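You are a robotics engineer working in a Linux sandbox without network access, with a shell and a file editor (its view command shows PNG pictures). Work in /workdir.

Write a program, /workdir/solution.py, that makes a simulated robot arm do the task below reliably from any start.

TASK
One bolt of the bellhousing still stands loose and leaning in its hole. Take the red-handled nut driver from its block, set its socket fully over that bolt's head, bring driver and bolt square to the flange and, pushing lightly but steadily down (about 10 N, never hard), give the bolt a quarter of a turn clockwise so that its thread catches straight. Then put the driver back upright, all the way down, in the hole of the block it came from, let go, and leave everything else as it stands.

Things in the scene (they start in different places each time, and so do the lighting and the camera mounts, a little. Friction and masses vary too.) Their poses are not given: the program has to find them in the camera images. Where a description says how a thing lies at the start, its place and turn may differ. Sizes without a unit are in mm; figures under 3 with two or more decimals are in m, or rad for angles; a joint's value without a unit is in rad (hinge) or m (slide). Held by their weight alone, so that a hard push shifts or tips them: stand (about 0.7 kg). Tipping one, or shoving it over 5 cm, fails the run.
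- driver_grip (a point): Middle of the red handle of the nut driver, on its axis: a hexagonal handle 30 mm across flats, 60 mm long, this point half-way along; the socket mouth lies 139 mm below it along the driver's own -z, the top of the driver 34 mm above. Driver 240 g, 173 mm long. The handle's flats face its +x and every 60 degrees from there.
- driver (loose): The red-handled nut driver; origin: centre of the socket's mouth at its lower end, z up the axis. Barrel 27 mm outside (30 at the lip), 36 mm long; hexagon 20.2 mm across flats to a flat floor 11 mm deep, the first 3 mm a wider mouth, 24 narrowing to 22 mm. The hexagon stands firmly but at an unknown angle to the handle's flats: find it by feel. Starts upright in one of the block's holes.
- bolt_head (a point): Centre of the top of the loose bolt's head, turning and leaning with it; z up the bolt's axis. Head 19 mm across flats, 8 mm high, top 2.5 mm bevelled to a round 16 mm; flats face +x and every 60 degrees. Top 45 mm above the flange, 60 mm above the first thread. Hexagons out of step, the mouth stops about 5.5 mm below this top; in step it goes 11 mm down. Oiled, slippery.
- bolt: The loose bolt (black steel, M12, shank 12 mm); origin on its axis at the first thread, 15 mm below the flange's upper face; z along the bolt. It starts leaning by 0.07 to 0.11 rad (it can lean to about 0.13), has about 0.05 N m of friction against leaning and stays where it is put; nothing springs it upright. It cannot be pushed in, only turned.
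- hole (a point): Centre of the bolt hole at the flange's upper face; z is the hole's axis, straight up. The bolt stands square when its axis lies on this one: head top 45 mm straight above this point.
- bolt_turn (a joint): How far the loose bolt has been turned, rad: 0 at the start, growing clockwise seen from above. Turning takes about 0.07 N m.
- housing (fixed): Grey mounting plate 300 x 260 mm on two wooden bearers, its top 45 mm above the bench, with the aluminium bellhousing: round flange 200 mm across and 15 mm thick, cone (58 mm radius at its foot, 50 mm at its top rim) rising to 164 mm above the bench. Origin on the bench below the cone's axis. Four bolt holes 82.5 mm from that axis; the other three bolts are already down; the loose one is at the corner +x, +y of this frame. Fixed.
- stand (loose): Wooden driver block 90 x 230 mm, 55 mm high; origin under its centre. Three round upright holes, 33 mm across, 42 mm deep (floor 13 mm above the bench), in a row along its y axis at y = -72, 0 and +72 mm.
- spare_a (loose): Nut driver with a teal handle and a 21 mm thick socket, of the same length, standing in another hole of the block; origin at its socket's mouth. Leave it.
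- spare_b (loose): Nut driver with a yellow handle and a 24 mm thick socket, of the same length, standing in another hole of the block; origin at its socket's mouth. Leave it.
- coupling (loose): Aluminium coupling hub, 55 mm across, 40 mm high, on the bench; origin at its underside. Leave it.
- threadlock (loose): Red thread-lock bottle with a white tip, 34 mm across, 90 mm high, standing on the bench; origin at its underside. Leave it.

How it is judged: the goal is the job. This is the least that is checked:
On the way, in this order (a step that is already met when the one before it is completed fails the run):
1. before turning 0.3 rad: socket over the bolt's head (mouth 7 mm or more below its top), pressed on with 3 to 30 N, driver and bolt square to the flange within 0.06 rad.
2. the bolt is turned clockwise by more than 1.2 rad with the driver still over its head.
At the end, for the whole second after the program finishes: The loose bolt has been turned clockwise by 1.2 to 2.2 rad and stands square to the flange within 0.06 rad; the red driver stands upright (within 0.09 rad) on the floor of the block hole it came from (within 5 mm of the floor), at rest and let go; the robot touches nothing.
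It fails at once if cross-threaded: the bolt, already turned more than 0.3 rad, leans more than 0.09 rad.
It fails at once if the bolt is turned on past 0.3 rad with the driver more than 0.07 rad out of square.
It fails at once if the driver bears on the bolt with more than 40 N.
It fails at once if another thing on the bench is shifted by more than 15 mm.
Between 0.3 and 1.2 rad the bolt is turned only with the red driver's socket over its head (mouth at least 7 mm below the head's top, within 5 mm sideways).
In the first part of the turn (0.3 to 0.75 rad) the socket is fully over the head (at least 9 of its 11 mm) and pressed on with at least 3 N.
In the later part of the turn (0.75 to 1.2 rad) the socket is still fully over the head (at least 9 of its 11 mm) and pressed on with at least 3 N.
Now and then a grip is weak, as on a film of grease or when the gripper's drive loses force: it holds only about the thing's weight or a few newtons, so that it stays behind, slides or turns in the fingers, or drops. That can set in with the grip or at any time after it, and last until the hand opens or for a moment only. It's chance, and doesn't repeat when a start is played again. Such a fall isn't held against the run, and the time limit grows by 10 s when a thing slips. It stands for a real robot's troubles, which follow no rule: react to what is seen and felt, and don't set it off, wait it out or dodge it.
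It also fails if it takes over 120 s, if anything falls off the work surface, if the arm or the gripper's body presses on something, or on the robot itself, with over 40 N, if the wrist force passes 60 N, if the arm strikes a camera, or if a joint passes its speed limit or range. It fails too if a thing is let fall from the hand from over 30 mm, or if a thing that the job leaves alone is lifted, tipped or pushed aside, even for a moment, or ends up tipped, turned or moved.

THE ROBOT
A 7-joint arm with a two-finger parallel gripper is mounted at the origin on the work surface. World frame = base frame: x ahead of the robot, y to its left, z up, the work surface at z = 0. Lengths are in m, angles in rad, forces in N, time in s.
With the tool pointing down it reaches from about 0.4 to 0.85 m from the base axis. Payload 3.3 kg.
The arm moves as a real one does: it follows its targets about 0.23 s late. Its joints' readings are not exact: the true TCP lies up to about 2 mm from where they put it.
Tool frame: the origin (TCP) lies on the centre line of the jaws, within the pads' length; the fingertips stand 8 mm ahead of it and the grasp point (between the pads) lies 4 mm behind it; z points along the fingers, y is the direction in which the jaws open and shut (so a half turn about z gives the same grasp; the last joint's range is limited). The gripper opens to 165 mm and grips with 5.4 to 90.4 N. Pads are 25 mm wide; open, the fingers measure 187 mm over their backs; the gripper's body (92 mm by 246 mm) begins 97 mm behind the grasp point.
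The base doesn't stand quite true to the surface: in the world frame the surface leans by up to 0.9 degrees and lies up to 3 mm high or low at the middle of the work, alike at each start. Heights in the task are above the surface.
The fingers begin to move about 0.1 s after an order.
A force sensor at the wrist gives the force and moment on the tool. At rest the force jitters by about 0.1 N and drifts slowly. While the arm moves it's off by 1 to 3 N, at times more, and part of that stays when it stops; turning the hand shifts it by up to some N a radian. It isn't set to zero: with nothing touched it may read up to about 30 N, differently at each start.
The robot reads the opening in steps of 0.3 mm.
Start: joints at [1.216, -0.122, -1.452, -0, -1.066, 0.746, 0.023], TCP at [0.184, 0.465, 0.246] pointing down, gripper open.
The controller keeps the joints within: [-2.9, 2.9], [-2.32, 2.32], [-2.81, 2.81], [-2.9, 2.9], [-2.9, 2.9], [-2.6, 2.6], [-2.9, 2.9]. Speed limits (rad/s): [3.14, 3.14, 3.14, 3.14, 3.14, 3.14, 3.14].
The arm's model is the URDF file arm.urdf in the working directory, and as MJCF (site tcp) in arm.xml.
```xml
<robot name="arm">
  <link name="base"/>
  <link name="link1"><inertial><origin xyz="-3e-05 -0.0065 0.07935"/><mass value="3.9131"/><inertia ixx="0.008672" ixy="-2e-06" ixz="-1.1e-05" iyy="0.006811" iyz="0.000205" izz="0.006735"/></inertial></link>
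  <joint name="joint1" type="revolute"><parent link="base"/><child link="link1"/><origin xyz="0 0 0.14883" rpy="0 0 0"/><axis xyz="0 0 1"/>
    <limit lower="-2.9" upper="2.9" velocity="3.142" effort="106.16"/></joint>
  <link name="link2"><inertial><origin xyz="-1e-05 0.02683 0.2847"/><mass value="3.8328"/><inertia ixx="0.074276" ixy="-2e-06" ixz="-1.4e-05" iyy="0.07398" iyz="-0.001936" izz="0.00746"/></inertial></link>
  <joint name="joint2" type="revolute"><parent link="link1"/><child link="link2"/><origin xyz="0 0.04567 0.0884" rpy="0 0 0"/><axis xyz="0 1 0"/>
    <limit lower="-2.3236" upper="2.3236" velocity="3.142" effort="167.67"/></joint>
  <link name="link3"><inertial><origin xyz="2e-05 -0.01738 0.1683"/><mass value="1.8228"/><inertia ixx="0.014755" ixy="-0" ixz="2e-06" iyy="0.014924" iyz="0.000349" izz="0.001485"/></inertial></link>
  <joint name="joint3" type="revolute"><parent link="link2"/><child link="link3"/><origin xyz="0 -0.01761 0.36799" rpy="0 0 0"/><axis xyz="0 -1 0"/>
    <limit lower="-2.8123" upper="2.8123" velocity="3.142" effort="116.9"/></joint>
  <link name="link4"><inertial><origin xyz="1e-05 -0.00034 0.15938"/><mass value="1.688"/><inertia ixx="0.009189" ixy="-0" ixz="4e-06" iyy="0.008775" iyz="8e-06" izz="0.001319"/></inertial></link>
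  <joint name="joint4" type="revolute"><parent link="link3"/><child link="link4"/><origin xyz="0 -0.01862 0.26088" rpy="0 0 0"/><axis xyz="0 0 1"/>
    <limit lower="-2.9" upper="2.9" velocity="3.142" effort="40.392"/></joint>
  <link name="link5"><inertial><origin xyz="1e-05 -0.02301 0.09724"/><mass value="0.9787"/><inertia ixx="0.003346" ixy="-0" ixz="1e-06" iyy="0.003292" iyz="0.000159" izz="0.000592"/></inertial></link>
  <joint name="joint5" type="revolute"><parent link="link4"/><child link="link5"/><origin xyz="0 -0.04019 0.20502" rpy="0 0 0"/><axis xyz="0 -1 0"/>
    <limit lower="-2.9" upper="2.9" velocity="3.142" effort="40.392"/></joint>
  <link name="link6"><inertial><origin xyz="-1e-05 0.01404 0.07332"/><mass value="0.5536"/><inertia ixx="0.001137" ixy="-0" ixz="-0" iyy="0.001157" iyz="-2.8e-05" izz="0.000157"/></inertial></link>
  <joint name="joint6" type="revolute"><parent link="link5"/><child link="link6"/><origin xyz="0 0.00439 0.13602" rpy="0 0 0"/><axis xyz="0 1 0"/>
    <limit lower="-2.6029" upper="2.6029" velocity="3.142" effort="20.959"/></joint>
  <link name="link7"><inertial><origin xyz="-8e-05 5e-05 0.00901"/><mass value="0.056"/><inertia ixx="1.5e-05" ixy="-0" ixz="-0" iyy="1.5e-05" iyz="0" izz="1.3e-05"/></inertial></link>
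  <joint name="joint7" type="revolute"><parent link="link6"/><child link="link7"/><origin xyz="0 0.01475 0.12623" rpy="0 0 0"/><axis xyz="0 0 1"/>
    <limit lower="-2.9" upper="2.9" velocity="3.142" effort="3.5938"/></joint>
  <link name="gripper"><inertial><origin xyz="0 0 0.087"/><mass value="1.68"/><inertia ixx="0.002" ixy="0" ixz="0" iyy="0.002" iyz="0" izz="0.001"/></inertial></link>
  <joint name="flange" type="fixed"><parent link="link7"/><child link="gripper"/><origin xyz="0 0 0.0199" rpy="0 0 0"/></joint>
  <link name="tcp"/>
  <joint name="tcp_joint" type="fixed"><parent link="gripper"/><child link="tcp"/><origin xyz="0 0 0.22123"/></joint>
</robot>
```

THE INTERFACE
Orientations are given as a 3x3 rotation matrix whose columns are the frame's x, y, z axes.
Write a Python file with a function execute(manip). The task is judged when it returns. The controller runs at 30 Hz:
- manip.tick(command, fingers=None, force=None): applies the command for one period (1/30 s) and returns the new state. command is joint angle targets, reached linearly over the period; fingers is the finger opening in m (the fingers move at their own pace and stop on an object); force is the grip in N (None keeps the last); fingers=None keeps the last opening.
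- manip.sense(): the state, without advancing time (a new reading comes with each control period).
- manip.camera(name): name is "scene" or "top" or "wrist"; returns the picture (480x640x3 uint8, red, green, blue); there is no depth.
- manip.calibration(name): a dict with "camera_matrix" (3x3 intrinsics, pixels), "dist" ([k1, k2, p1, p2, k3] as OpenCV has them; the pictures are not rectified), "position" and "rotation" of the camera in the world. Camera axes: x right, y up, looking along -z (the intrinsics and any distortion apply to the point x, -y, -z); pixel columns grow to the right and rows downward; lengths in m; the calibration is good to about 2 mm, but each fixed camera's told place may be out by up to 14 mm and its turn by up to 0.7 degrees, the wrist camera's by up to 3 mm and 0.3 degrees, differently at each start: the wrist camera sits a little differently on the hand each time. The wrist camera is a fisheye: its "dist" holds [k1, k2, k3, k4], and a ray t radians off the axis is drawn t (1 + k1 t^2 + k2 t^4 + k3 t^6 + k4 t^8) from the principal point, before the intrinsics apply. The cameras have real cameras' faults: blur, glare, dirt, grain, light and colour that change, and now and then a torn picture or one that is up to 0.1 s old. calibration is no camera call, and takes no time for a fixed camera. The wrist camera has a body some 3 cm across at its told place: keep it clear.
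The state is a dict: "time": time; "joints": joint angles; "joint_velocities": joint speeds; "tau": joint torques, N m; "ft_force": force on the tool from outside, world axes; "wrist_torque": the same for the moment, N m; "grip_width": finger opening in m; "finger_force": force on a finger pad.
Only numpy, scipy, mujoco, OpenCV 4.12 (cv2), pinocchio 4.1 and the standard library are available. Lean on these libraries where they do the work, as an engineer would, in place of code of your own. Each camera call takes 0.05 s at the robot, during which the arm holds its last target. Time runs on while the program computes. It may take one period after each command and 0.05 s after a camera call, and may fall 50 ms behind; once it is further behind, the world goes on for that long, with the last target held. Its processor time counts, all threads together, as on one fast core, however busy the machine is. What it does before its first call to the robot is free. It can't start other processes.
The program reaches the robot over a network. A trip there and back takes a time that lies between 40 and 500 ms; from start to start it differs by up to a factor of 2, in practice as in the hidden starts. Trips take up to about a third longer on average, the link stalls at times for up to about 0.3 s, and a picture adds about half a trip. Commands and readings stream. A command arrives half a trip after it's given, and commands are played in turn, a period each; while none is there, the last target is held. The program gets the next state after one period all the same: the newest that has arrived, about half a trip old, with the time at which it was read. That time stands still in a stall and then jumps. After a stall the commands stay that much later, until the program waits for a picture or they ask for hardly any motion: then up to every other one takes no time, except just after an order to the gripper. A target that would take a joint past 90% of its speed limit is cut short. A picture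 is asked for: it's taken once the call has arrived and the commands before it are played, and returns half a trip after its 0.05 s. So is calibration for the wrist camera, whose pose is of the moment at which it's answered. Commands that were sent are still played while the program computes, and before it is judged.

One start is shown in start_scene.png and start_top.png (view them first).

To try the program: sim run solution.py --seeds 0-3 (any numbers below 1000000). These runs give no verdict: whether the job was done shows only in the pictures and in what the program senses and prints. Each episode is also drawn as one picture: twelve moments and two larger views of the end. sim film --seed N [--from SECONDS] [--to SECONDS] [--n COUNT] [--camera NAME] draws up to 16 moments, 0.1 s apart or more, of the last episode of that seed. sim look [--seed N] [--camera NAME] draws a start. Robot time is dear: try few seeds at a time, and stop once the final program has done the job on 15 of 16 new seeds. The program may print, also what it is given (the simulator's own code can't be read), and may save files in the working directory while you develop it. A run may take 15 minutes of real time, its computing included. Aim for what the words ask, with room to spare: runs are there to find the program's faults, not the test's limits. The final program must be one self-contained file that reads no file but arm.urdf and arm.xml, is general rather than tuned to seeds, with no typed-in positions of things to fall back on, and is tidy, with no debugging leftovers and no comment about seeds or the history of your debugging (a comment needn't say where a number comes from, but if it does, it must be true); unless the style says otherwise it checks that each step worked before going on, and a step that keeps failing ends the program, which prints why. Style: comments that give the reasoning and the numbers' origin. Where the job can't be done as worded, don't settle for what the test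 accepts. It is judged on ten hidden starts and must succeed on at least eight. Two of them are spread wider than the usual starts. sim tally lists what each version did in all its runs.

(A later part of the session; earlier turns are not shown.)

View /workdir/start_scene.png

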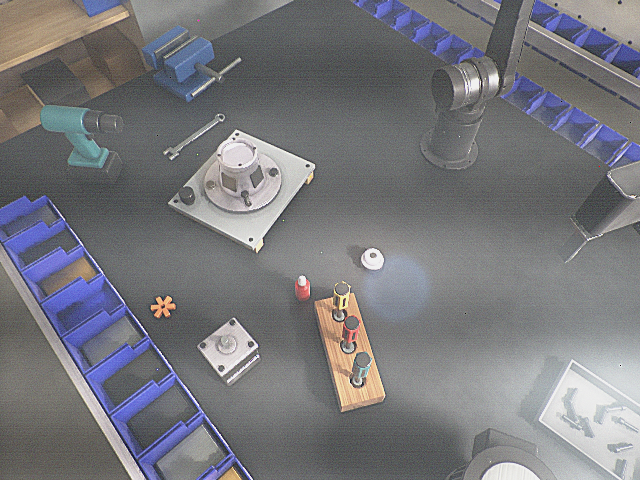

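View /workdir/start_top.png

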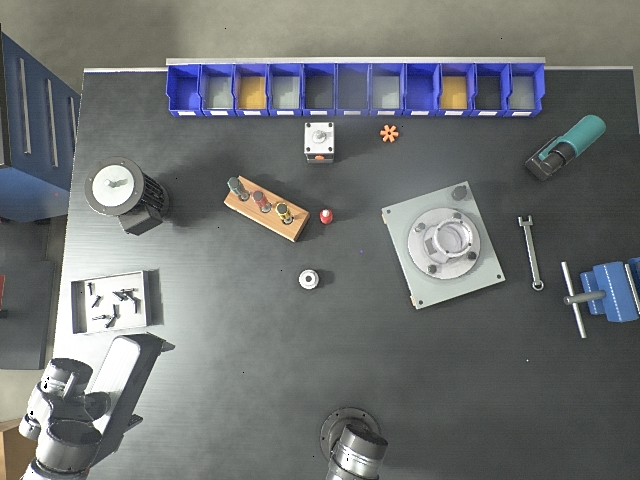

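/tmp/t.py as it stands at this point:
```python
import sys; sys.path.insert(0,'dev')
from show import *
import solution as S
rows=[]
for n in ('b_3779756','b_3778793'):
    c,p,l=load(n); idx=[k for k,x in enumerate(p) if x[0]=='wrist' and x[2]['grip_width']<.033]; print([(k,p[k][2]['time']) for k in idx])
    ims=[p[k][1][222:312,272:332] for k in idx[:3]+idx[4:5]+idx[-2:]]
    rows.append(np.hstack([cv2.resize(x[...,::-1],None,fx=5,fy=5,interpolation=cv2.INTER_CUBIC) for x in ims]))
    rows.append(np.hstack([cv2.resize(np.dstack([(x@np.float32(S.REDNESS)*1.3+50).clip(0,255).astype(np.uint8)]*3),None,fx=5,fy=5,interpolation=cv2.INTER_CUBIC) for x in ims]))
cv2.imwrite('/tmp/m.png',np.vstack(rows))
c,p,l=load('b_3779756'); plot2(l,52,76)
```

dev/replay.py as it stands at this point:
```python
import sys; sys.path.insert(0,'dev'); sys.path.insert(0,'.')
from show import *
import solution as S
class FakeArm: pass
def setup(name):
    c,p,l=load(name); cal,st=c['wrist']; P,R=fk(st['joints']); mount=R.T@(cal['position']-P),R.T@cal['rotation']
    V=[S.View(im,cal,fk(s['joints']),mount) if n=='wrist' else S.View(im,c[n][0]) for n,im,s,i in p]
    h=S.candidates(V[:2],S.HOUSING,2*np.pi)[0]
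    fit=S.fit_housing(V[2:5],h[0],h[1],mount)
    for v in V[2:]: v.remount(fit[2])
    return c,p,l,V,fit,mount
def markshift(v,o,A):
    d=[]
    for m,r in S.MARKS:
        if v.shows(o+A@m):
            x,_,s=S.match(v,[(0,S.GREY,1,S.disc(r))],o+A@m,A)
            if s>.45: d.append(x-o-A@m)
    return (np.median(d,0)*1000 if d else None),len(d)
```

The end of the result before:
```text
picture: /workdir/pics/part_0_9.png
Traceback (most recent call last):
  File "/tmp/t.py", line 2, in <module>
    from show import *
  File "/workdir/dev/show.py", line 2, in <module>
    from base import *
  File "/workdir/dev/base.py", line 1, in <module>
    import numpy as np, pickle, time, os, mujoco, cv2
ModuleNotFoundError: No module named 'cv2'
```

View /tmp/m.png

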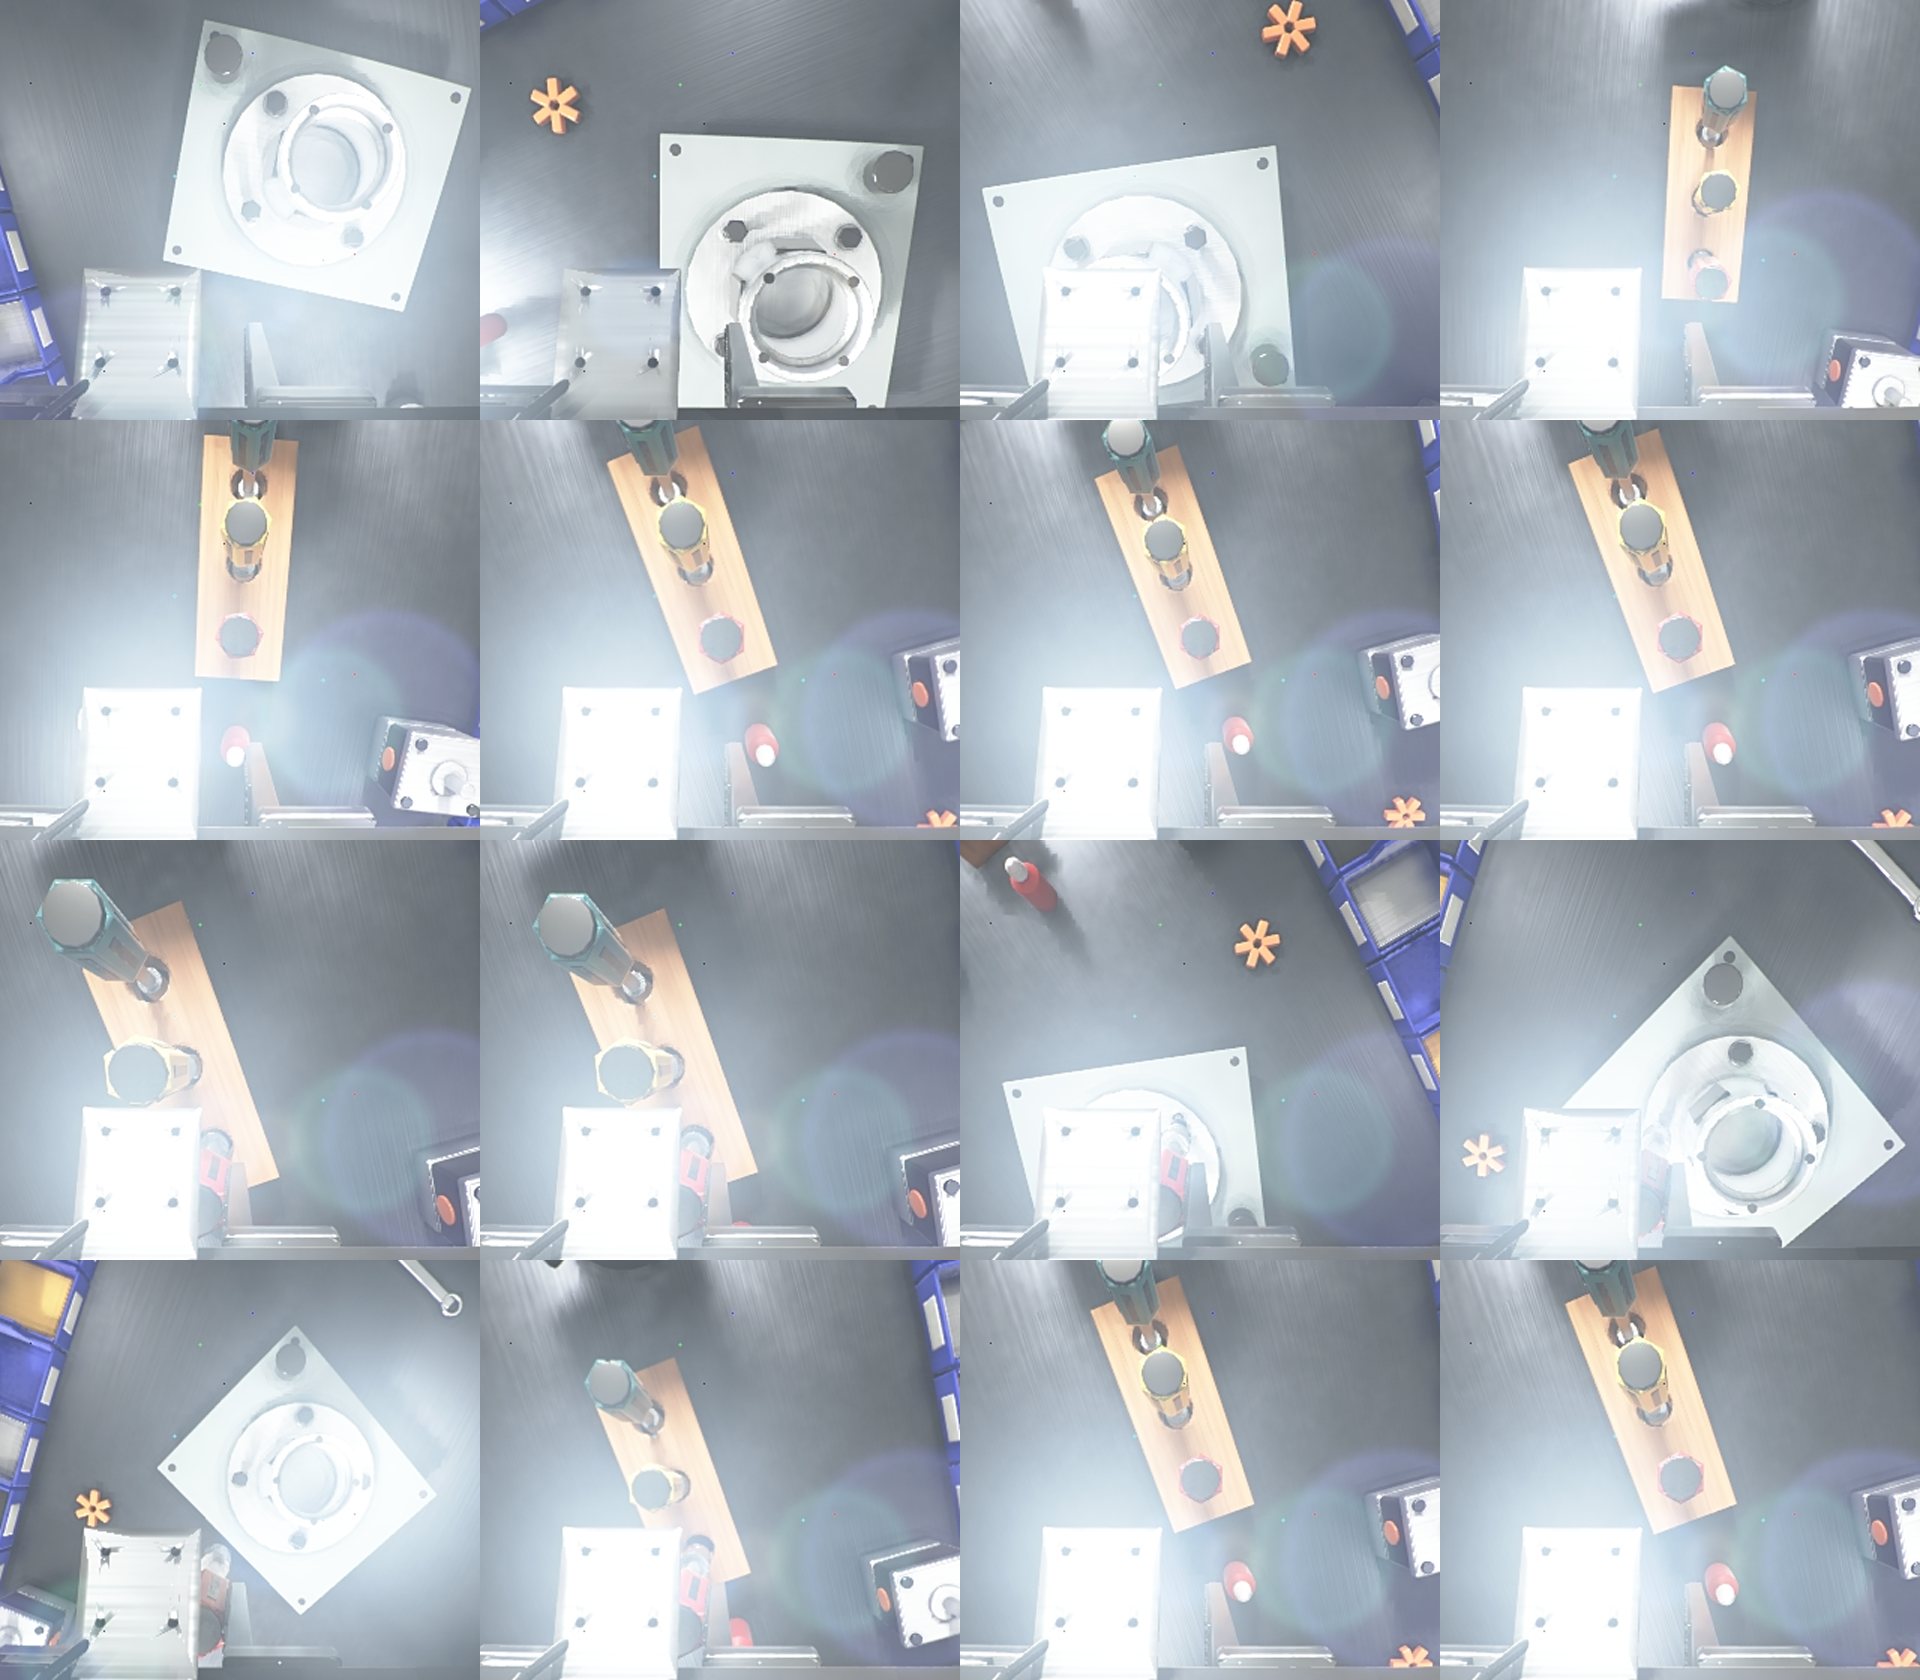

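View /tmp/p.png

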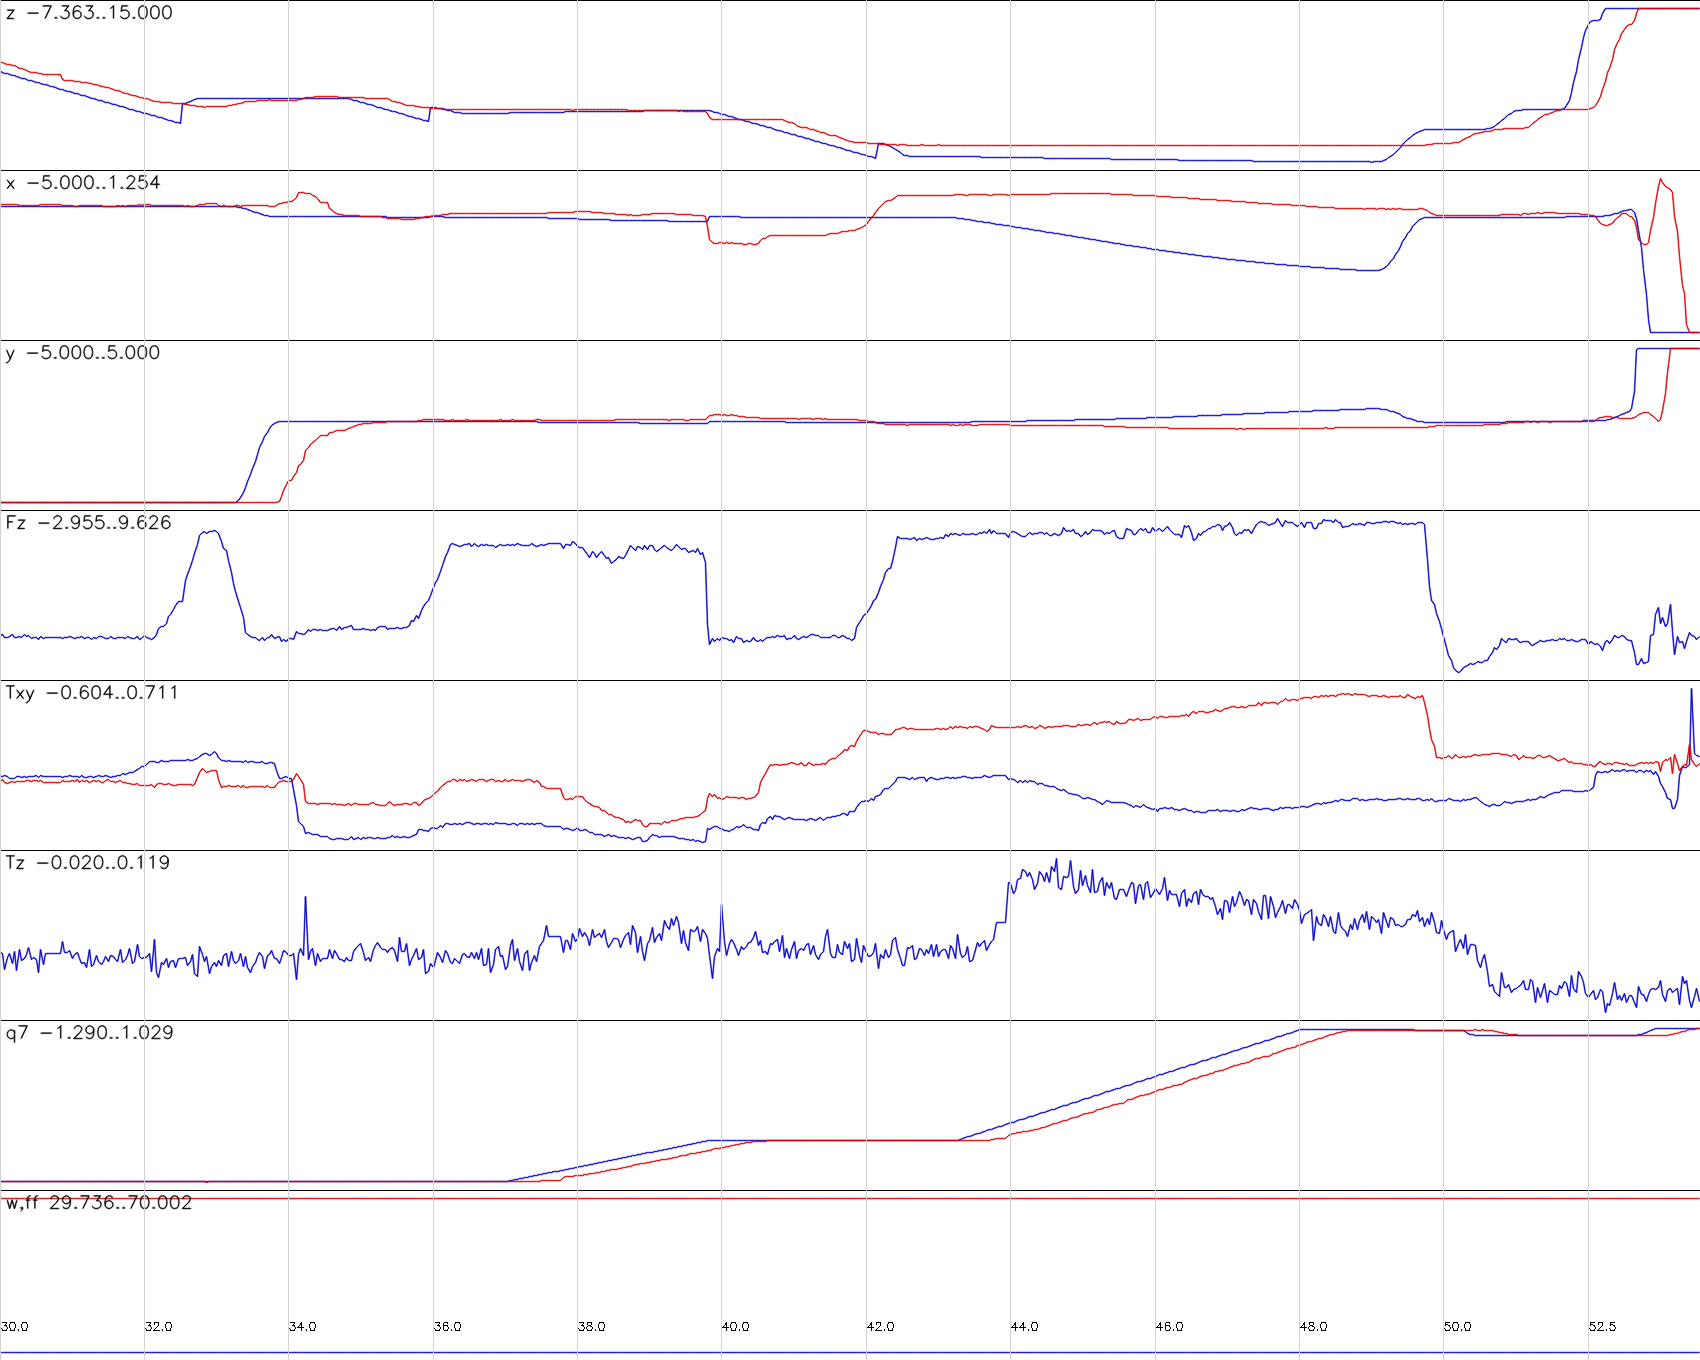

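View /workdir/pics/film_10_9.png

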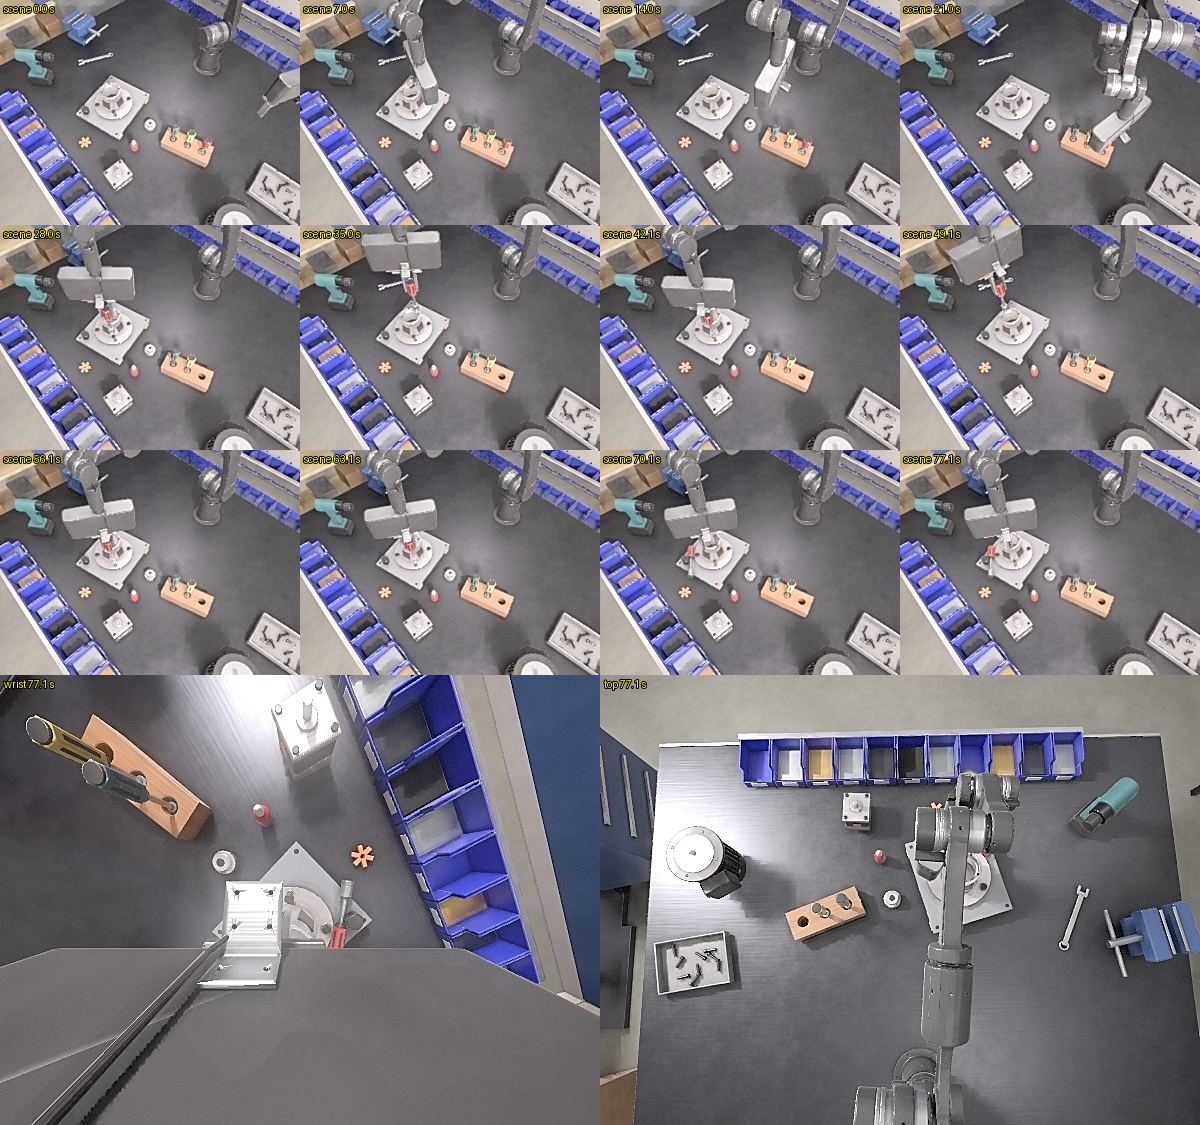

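```bash
cd /workdir; sed -i "1a sys.path.insert(0,'.')" /tmp/t.py; python3 /tmp/t.py
```

View /tmp/m.png

View /tmp/p.png

```text
[(8, 22.575), (9, 23.9167), (10, 27.05), (11, 27.4833), (12, 32.4417), (13, 35.1917), (14, 37.3833), (15, 39.5583), (16, 44.6), (17, 47.35), (18, 49.5333), (19, 51.5167), (20, 59.1), (21, 64.7)]
[(10, 23.0833), (11, 24.3667), (12, 27.3), (13, 27.7333), (14, 32.3417), (15, 35.1833), (16, 37.3417), (17, 39.2083), (18, 43.9833), (19, 46.7333), (20, 48.9917), (21, 51.3417), (22, 56.1583), (23, 58.9417), (24, 61.1)]
```

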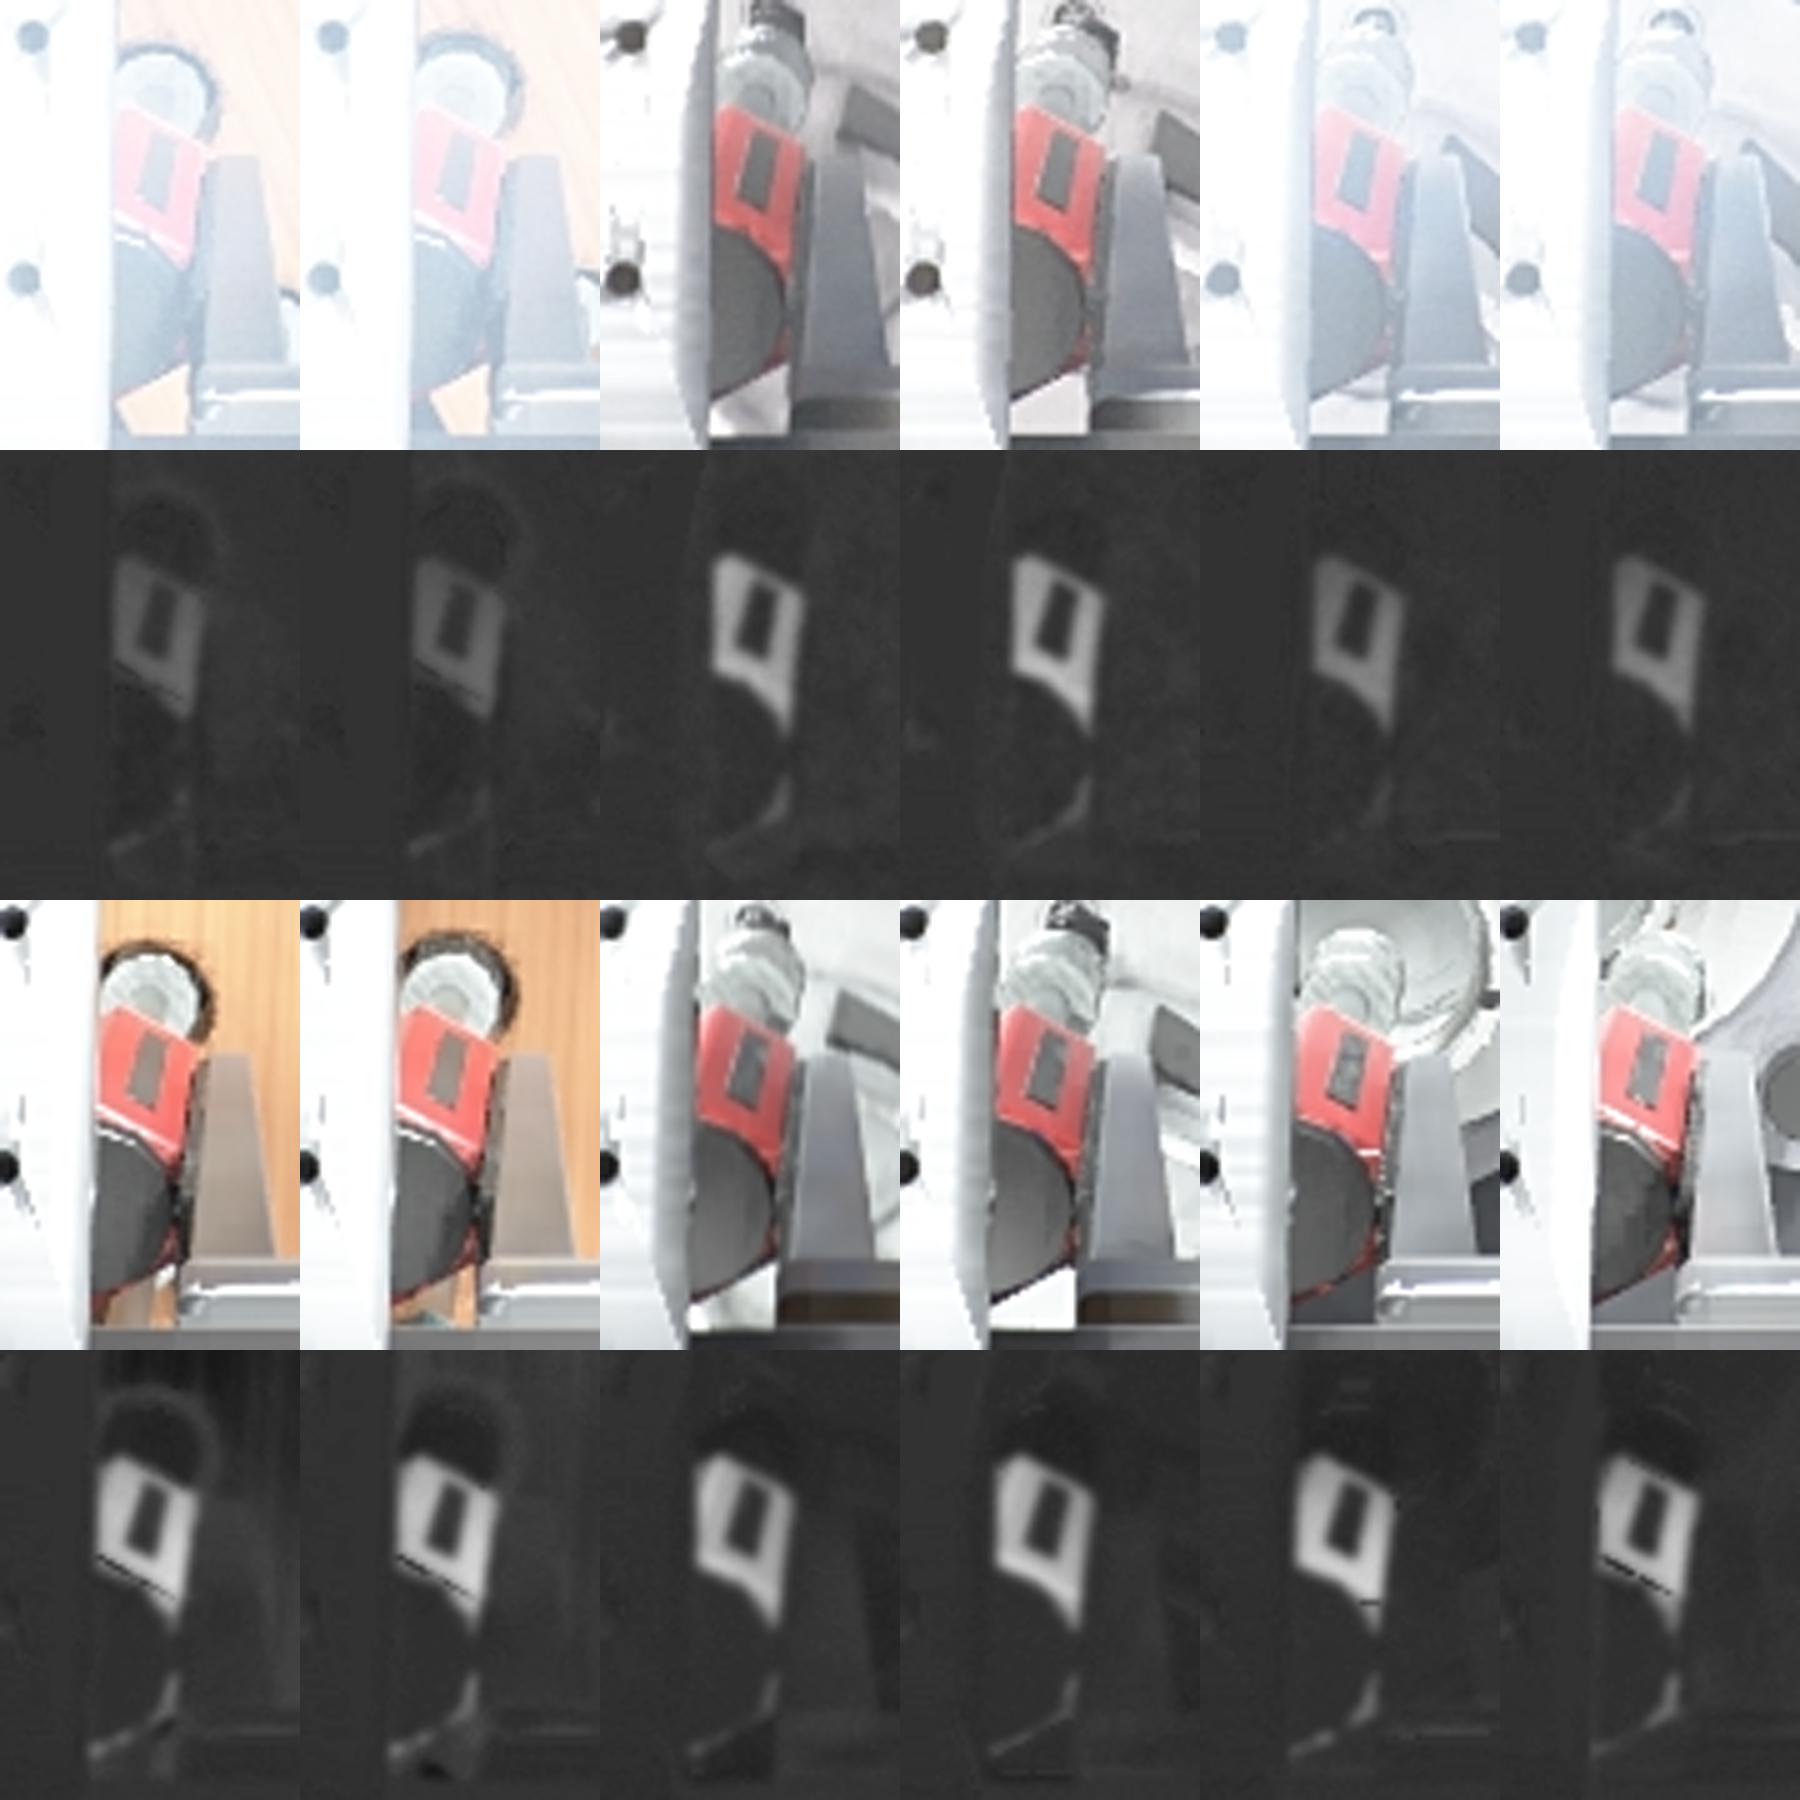

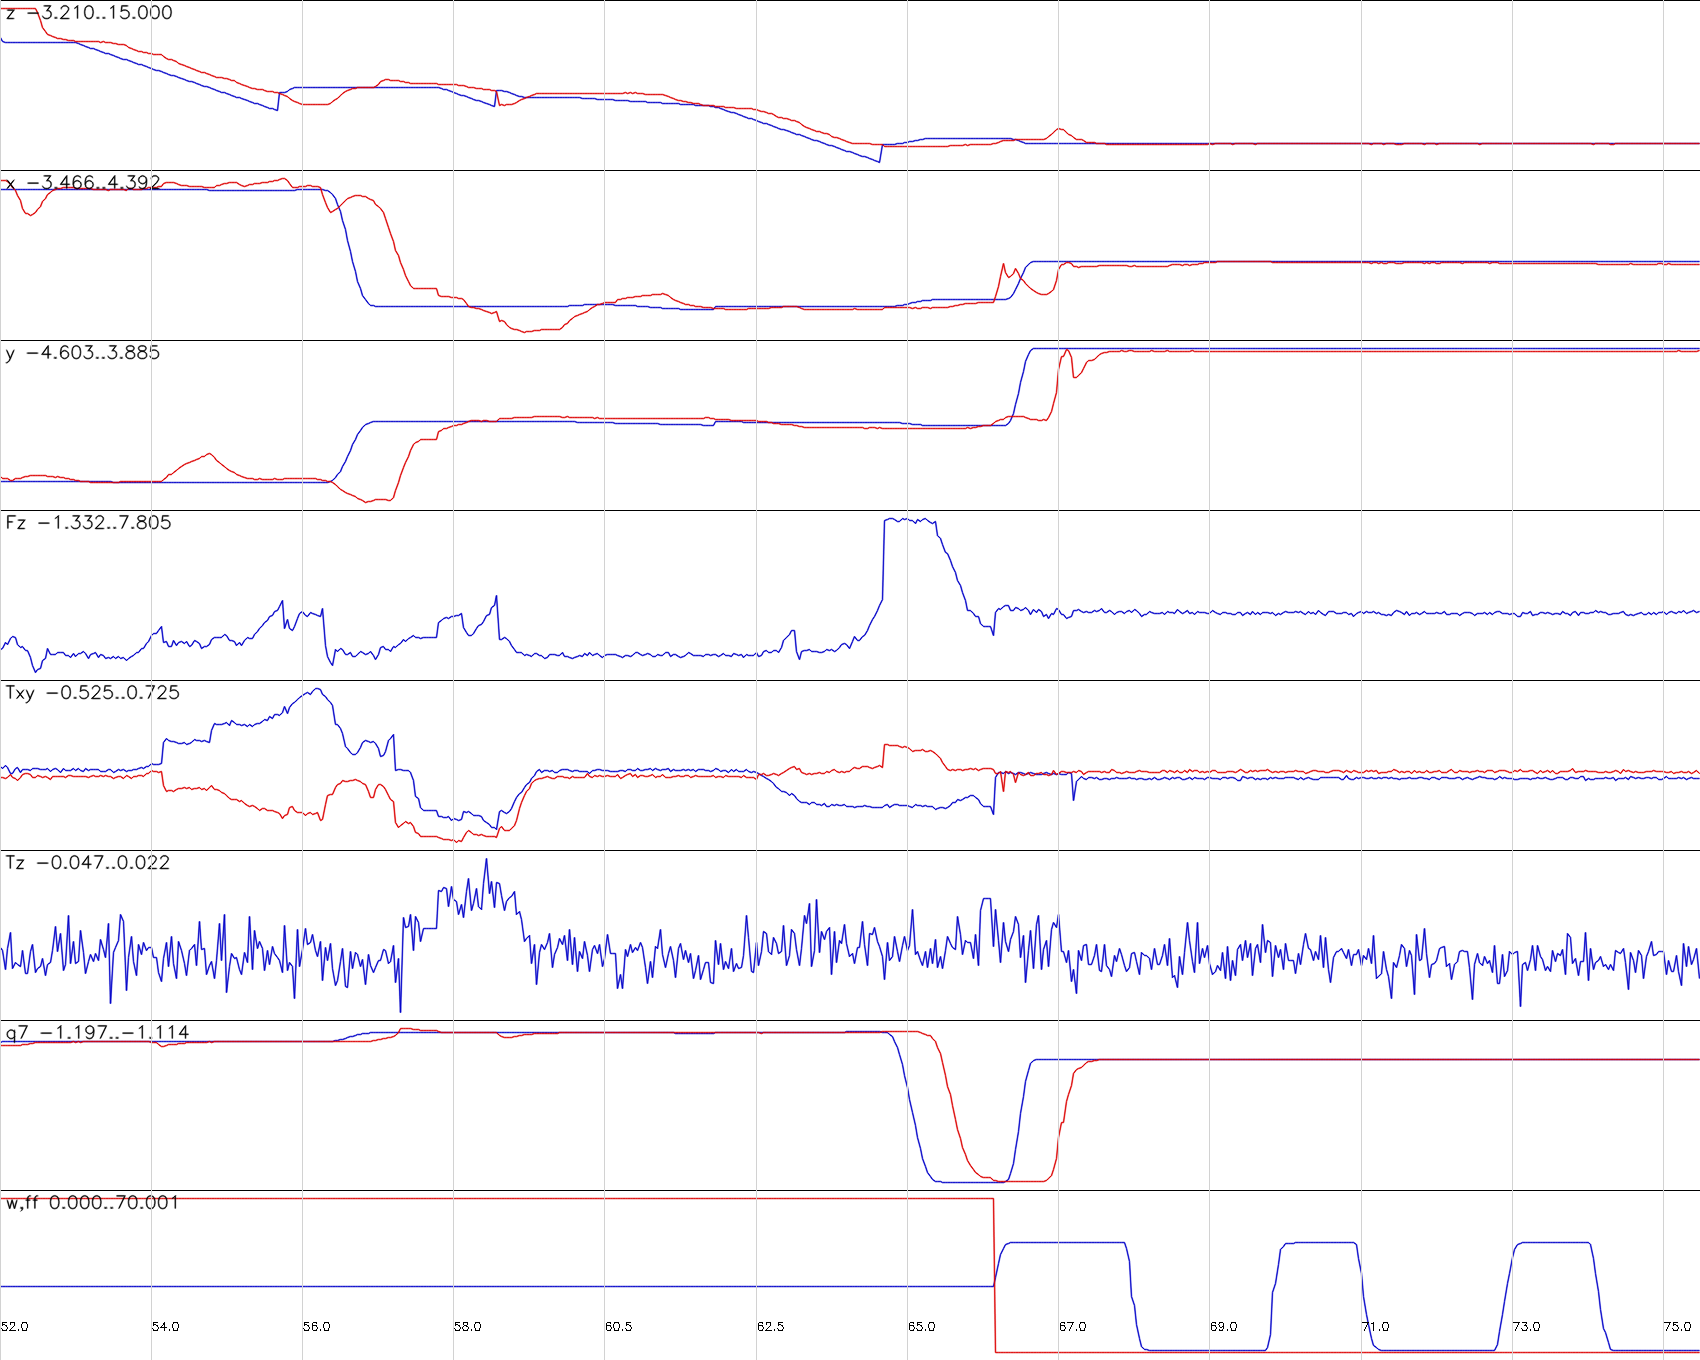

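```bash
cd /workdir; cat > /tmp/t.py <<'E'
import sys; sys.path.insert(0,'dev')
from replay import *
np.set_printoptions(precision=1)
names=['a_3768876','a_3889713','b_3779756','b_3999574','b_3651636','b_3778793']; e=[.6,.8,.6,-1.6,-.7,np.nan]
data=[]
for n in names:
    c,p,l,V,fit,m0=setup(n); data.append([V[k] for k,x in enumerate(p) if x[0]=='wrist' and .028<x[2]['grip_width']<.033])
MM=1e-3
def face(edges,hw=2.75,dh=2.8):
    pairs = [((s, h + dh * side), (s, h - dh * side)) for h, side, width in edges for s in np.linspace(-width, width, 6)]
    pairs += [(((hw+.85) * side, h), ((hw-.85) * side, h)) for side in (-1, 1) for h in np.linspace(124, 154, 6)]
    across, height = np.moveaxis(np.array(pairs) * MM, 2, 0)
    return np.stack([np.full_like(across, .015), across, height], -1).reshape(-1, 3) @ S.rot_z(np.radians(150)).T
for edges in ([(109,1,6),(119,-1,1.5),(159,1,1.5)],[(109,1,6),(117,-1,1.5),(157,1,1.5),(157,1,1.5)],[(108,1,6),(118,-1,1.5),(158,1,1.5),(158,1,1.5)]):
    S.FACE=face(edges); print(edges)
    for d,ee in zip(data,e):
        g0,c0=S.fit_grip(d[0],S.NOMINAL_GRIP,[(S.SLIDE,.006),(S.PIVOT,.06),(S.SIDEWAYS,.0015)])
        G=np.array([S.fit_grip(v,g0,[(S.SLIDE,.036),(S.PIVOT,.25)])[0]-g0 for v in d[1:]])*1000
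        print('  ',(g0-S.NOMINAL_GRIP)*1000,ee,'slide',G[:,2].min().round(1),G[:,2].max().round(1),'pitch',G[:,3].round())
E
python3 /tmp/t.py
```

```text
[(109, 1, 6), (119, -1, 1.5), (159, 1, 1.5)]
   [-1.1  0.1  1.2  7.6] 0.6 slide -0.5 0.2 pitch [ 2.  5. 17.  4. -7.]
   [ 0.  -0.5 -1.2  0. ] 0.8 slide 0.0 0.4 pitch [0. 6. 0. 8. 0.]
   [ 0.  -0.2  0.4  0. ] 0.6 slide 0.0 0.4 pitch [ 0.  8. 15. 15.  8. -1. 15. 17.  5. -1.  8.  8.  7.]
   [-1.7 -0.3 -1.6 12. ] -1.6 slide -0.2 0.5 pitch [ -2.  -2.  -2.  -4.   2.  -1. -15.  -7.]
   [-1.7  0.1  0.  12. ] -0.7 slide -0.2 0.2 pitch [ -4.  -6. -11.  -6.  -4.  -2.  -2.]
   [ 1.2 -0.3 -1.2 -8.7] nan slide 0.0 0.5 pitch [ 1. 11. 11. 11. 15. -4.  5.  5.  9.  5.  5.  8.  9.  1.]
[(109, 1, 6), (117, -1, 1.5), (157, 1, 1.5), (157, 1, 1.5)]
   [-2.3  0.2  0.  16.4] 0.6 slide -0.5 0.4 pitch [ 0.  6. 17.  6. -5.]
   [-2.3 -0.5 -2.  16.4] 0.8 slide -0.7 -0.4 pitch [-6. -4. -5. -1. -6.]
   [-1.1 -0.3 -1.2  7.6] 0.6 slide 0.0 0.5 pitch [-1. 10. 15. 13. 10. -1. 15. 15.  9. -1.  9.  8.  8.]
   [-2.9 -0.2 -2.7 20.7] -1.6 slide -0.4 0.2 pitch [ -4.  -5.  -6.  -6.   2.  -2. -16.  -9.]
   [-2.7  0.  -1.6 19.6] -0.7 slide 0.0 0.2 pitch [-2. -8. -9. -8. -2. -2. -2.]
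   [-0.6 -0.3 -2.4  4.4] nan slide 0.0 0.4 pitch [-1.  6. 10. 10. 10. -8.  1. -1.  1. -1.  1.  5.  5. -8.]
[(108, 1, 6), (118, -1, 1.5), (158, 1, 1.5), (158, 1, 1.5)]
   [-1.1  0.2  0.4  7.6] 0.6 slide -0.5 0.4 pitch [ 2.  2. 16.  7. -2.]
   [-0.6 -0.5 -1.5  4.4] 0.8 slide -0.5 0.0 pitch [-6.  1.  1.  6. -6.]
   [-0.5 -0.3 -0.4  3.3] 0.6 slide 0.0 0.4 pitch [-2.  5. 15. 15.  5. -4. 15. 15.  4. -4.  5.  5.  5.]
   [-1.7 -0.3 -2.4 12. ] -1.6 slide 0.0 0.2 pitch [ -4.  -4.  -4.  -4.   0.  -4. -15.  -4.]
   [-2.3  0.  -0.8 16.4] -0.7 slide -0.4 0.2 pitch [ -6. -11. -16. -14. -10.  -2. -10.]
   [ 1.1 -0.3 -2.  -7.6] nan slide -0.2 0.4 pitch [ 2. 14. 10. 10. 14.  1.  2.  2.  7.  2.  2.  6.  7.  1.]
```

```bash
cd /workdir; cat > dev/inhand.py <<'E'
import sys; sys.path.insert(0,'dev')
from replay import *
def inhand(names):
    data=[]
    for n in names:
        c,p,l,V,fit,m0=setup(n); data.append([V[k] for k,x in enumerate(p) if x[0]=='wrist' and .028<x[2]['grip_width']<.033])
    return data
NAMES=['a_3768876','a_3889713','b_3779756','b_3999574','b_3651636','b_3778793']
E
cat > /tmp/t.py <<'E'
import sys; sys.path.insert(0,'dev')
from inhand import *
rows=[]
for d in inhand(NAMES):
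    r=[]
    for v in (d+d)[:8]:
        P,R=v.hand; pl=v.plan(P+R@[0,0,.135-.036],R@S.FLIP,115,.00022)@np.float32(S.GREY)
        lo,hi=np.percentile(pl[40:190,20:140],[3,99]); a=np.dstack([((pl-lo)/(hi-lo)*255).clip(0,255).astype(np.uint8)]*3)
        for x in S.disc(.0135)[0][::3]: cv2.circle(a,tuple(np.rint(x/.00022+115).astype(int)),1,(0,255,0),-1)
        r.append(a)
    rows.append(np.hstack(r))
cv2.imwrite('/tmp/m.png',np.vstack(rows))
E
python3 /tmp/t.py
```

View /tmp/m.png

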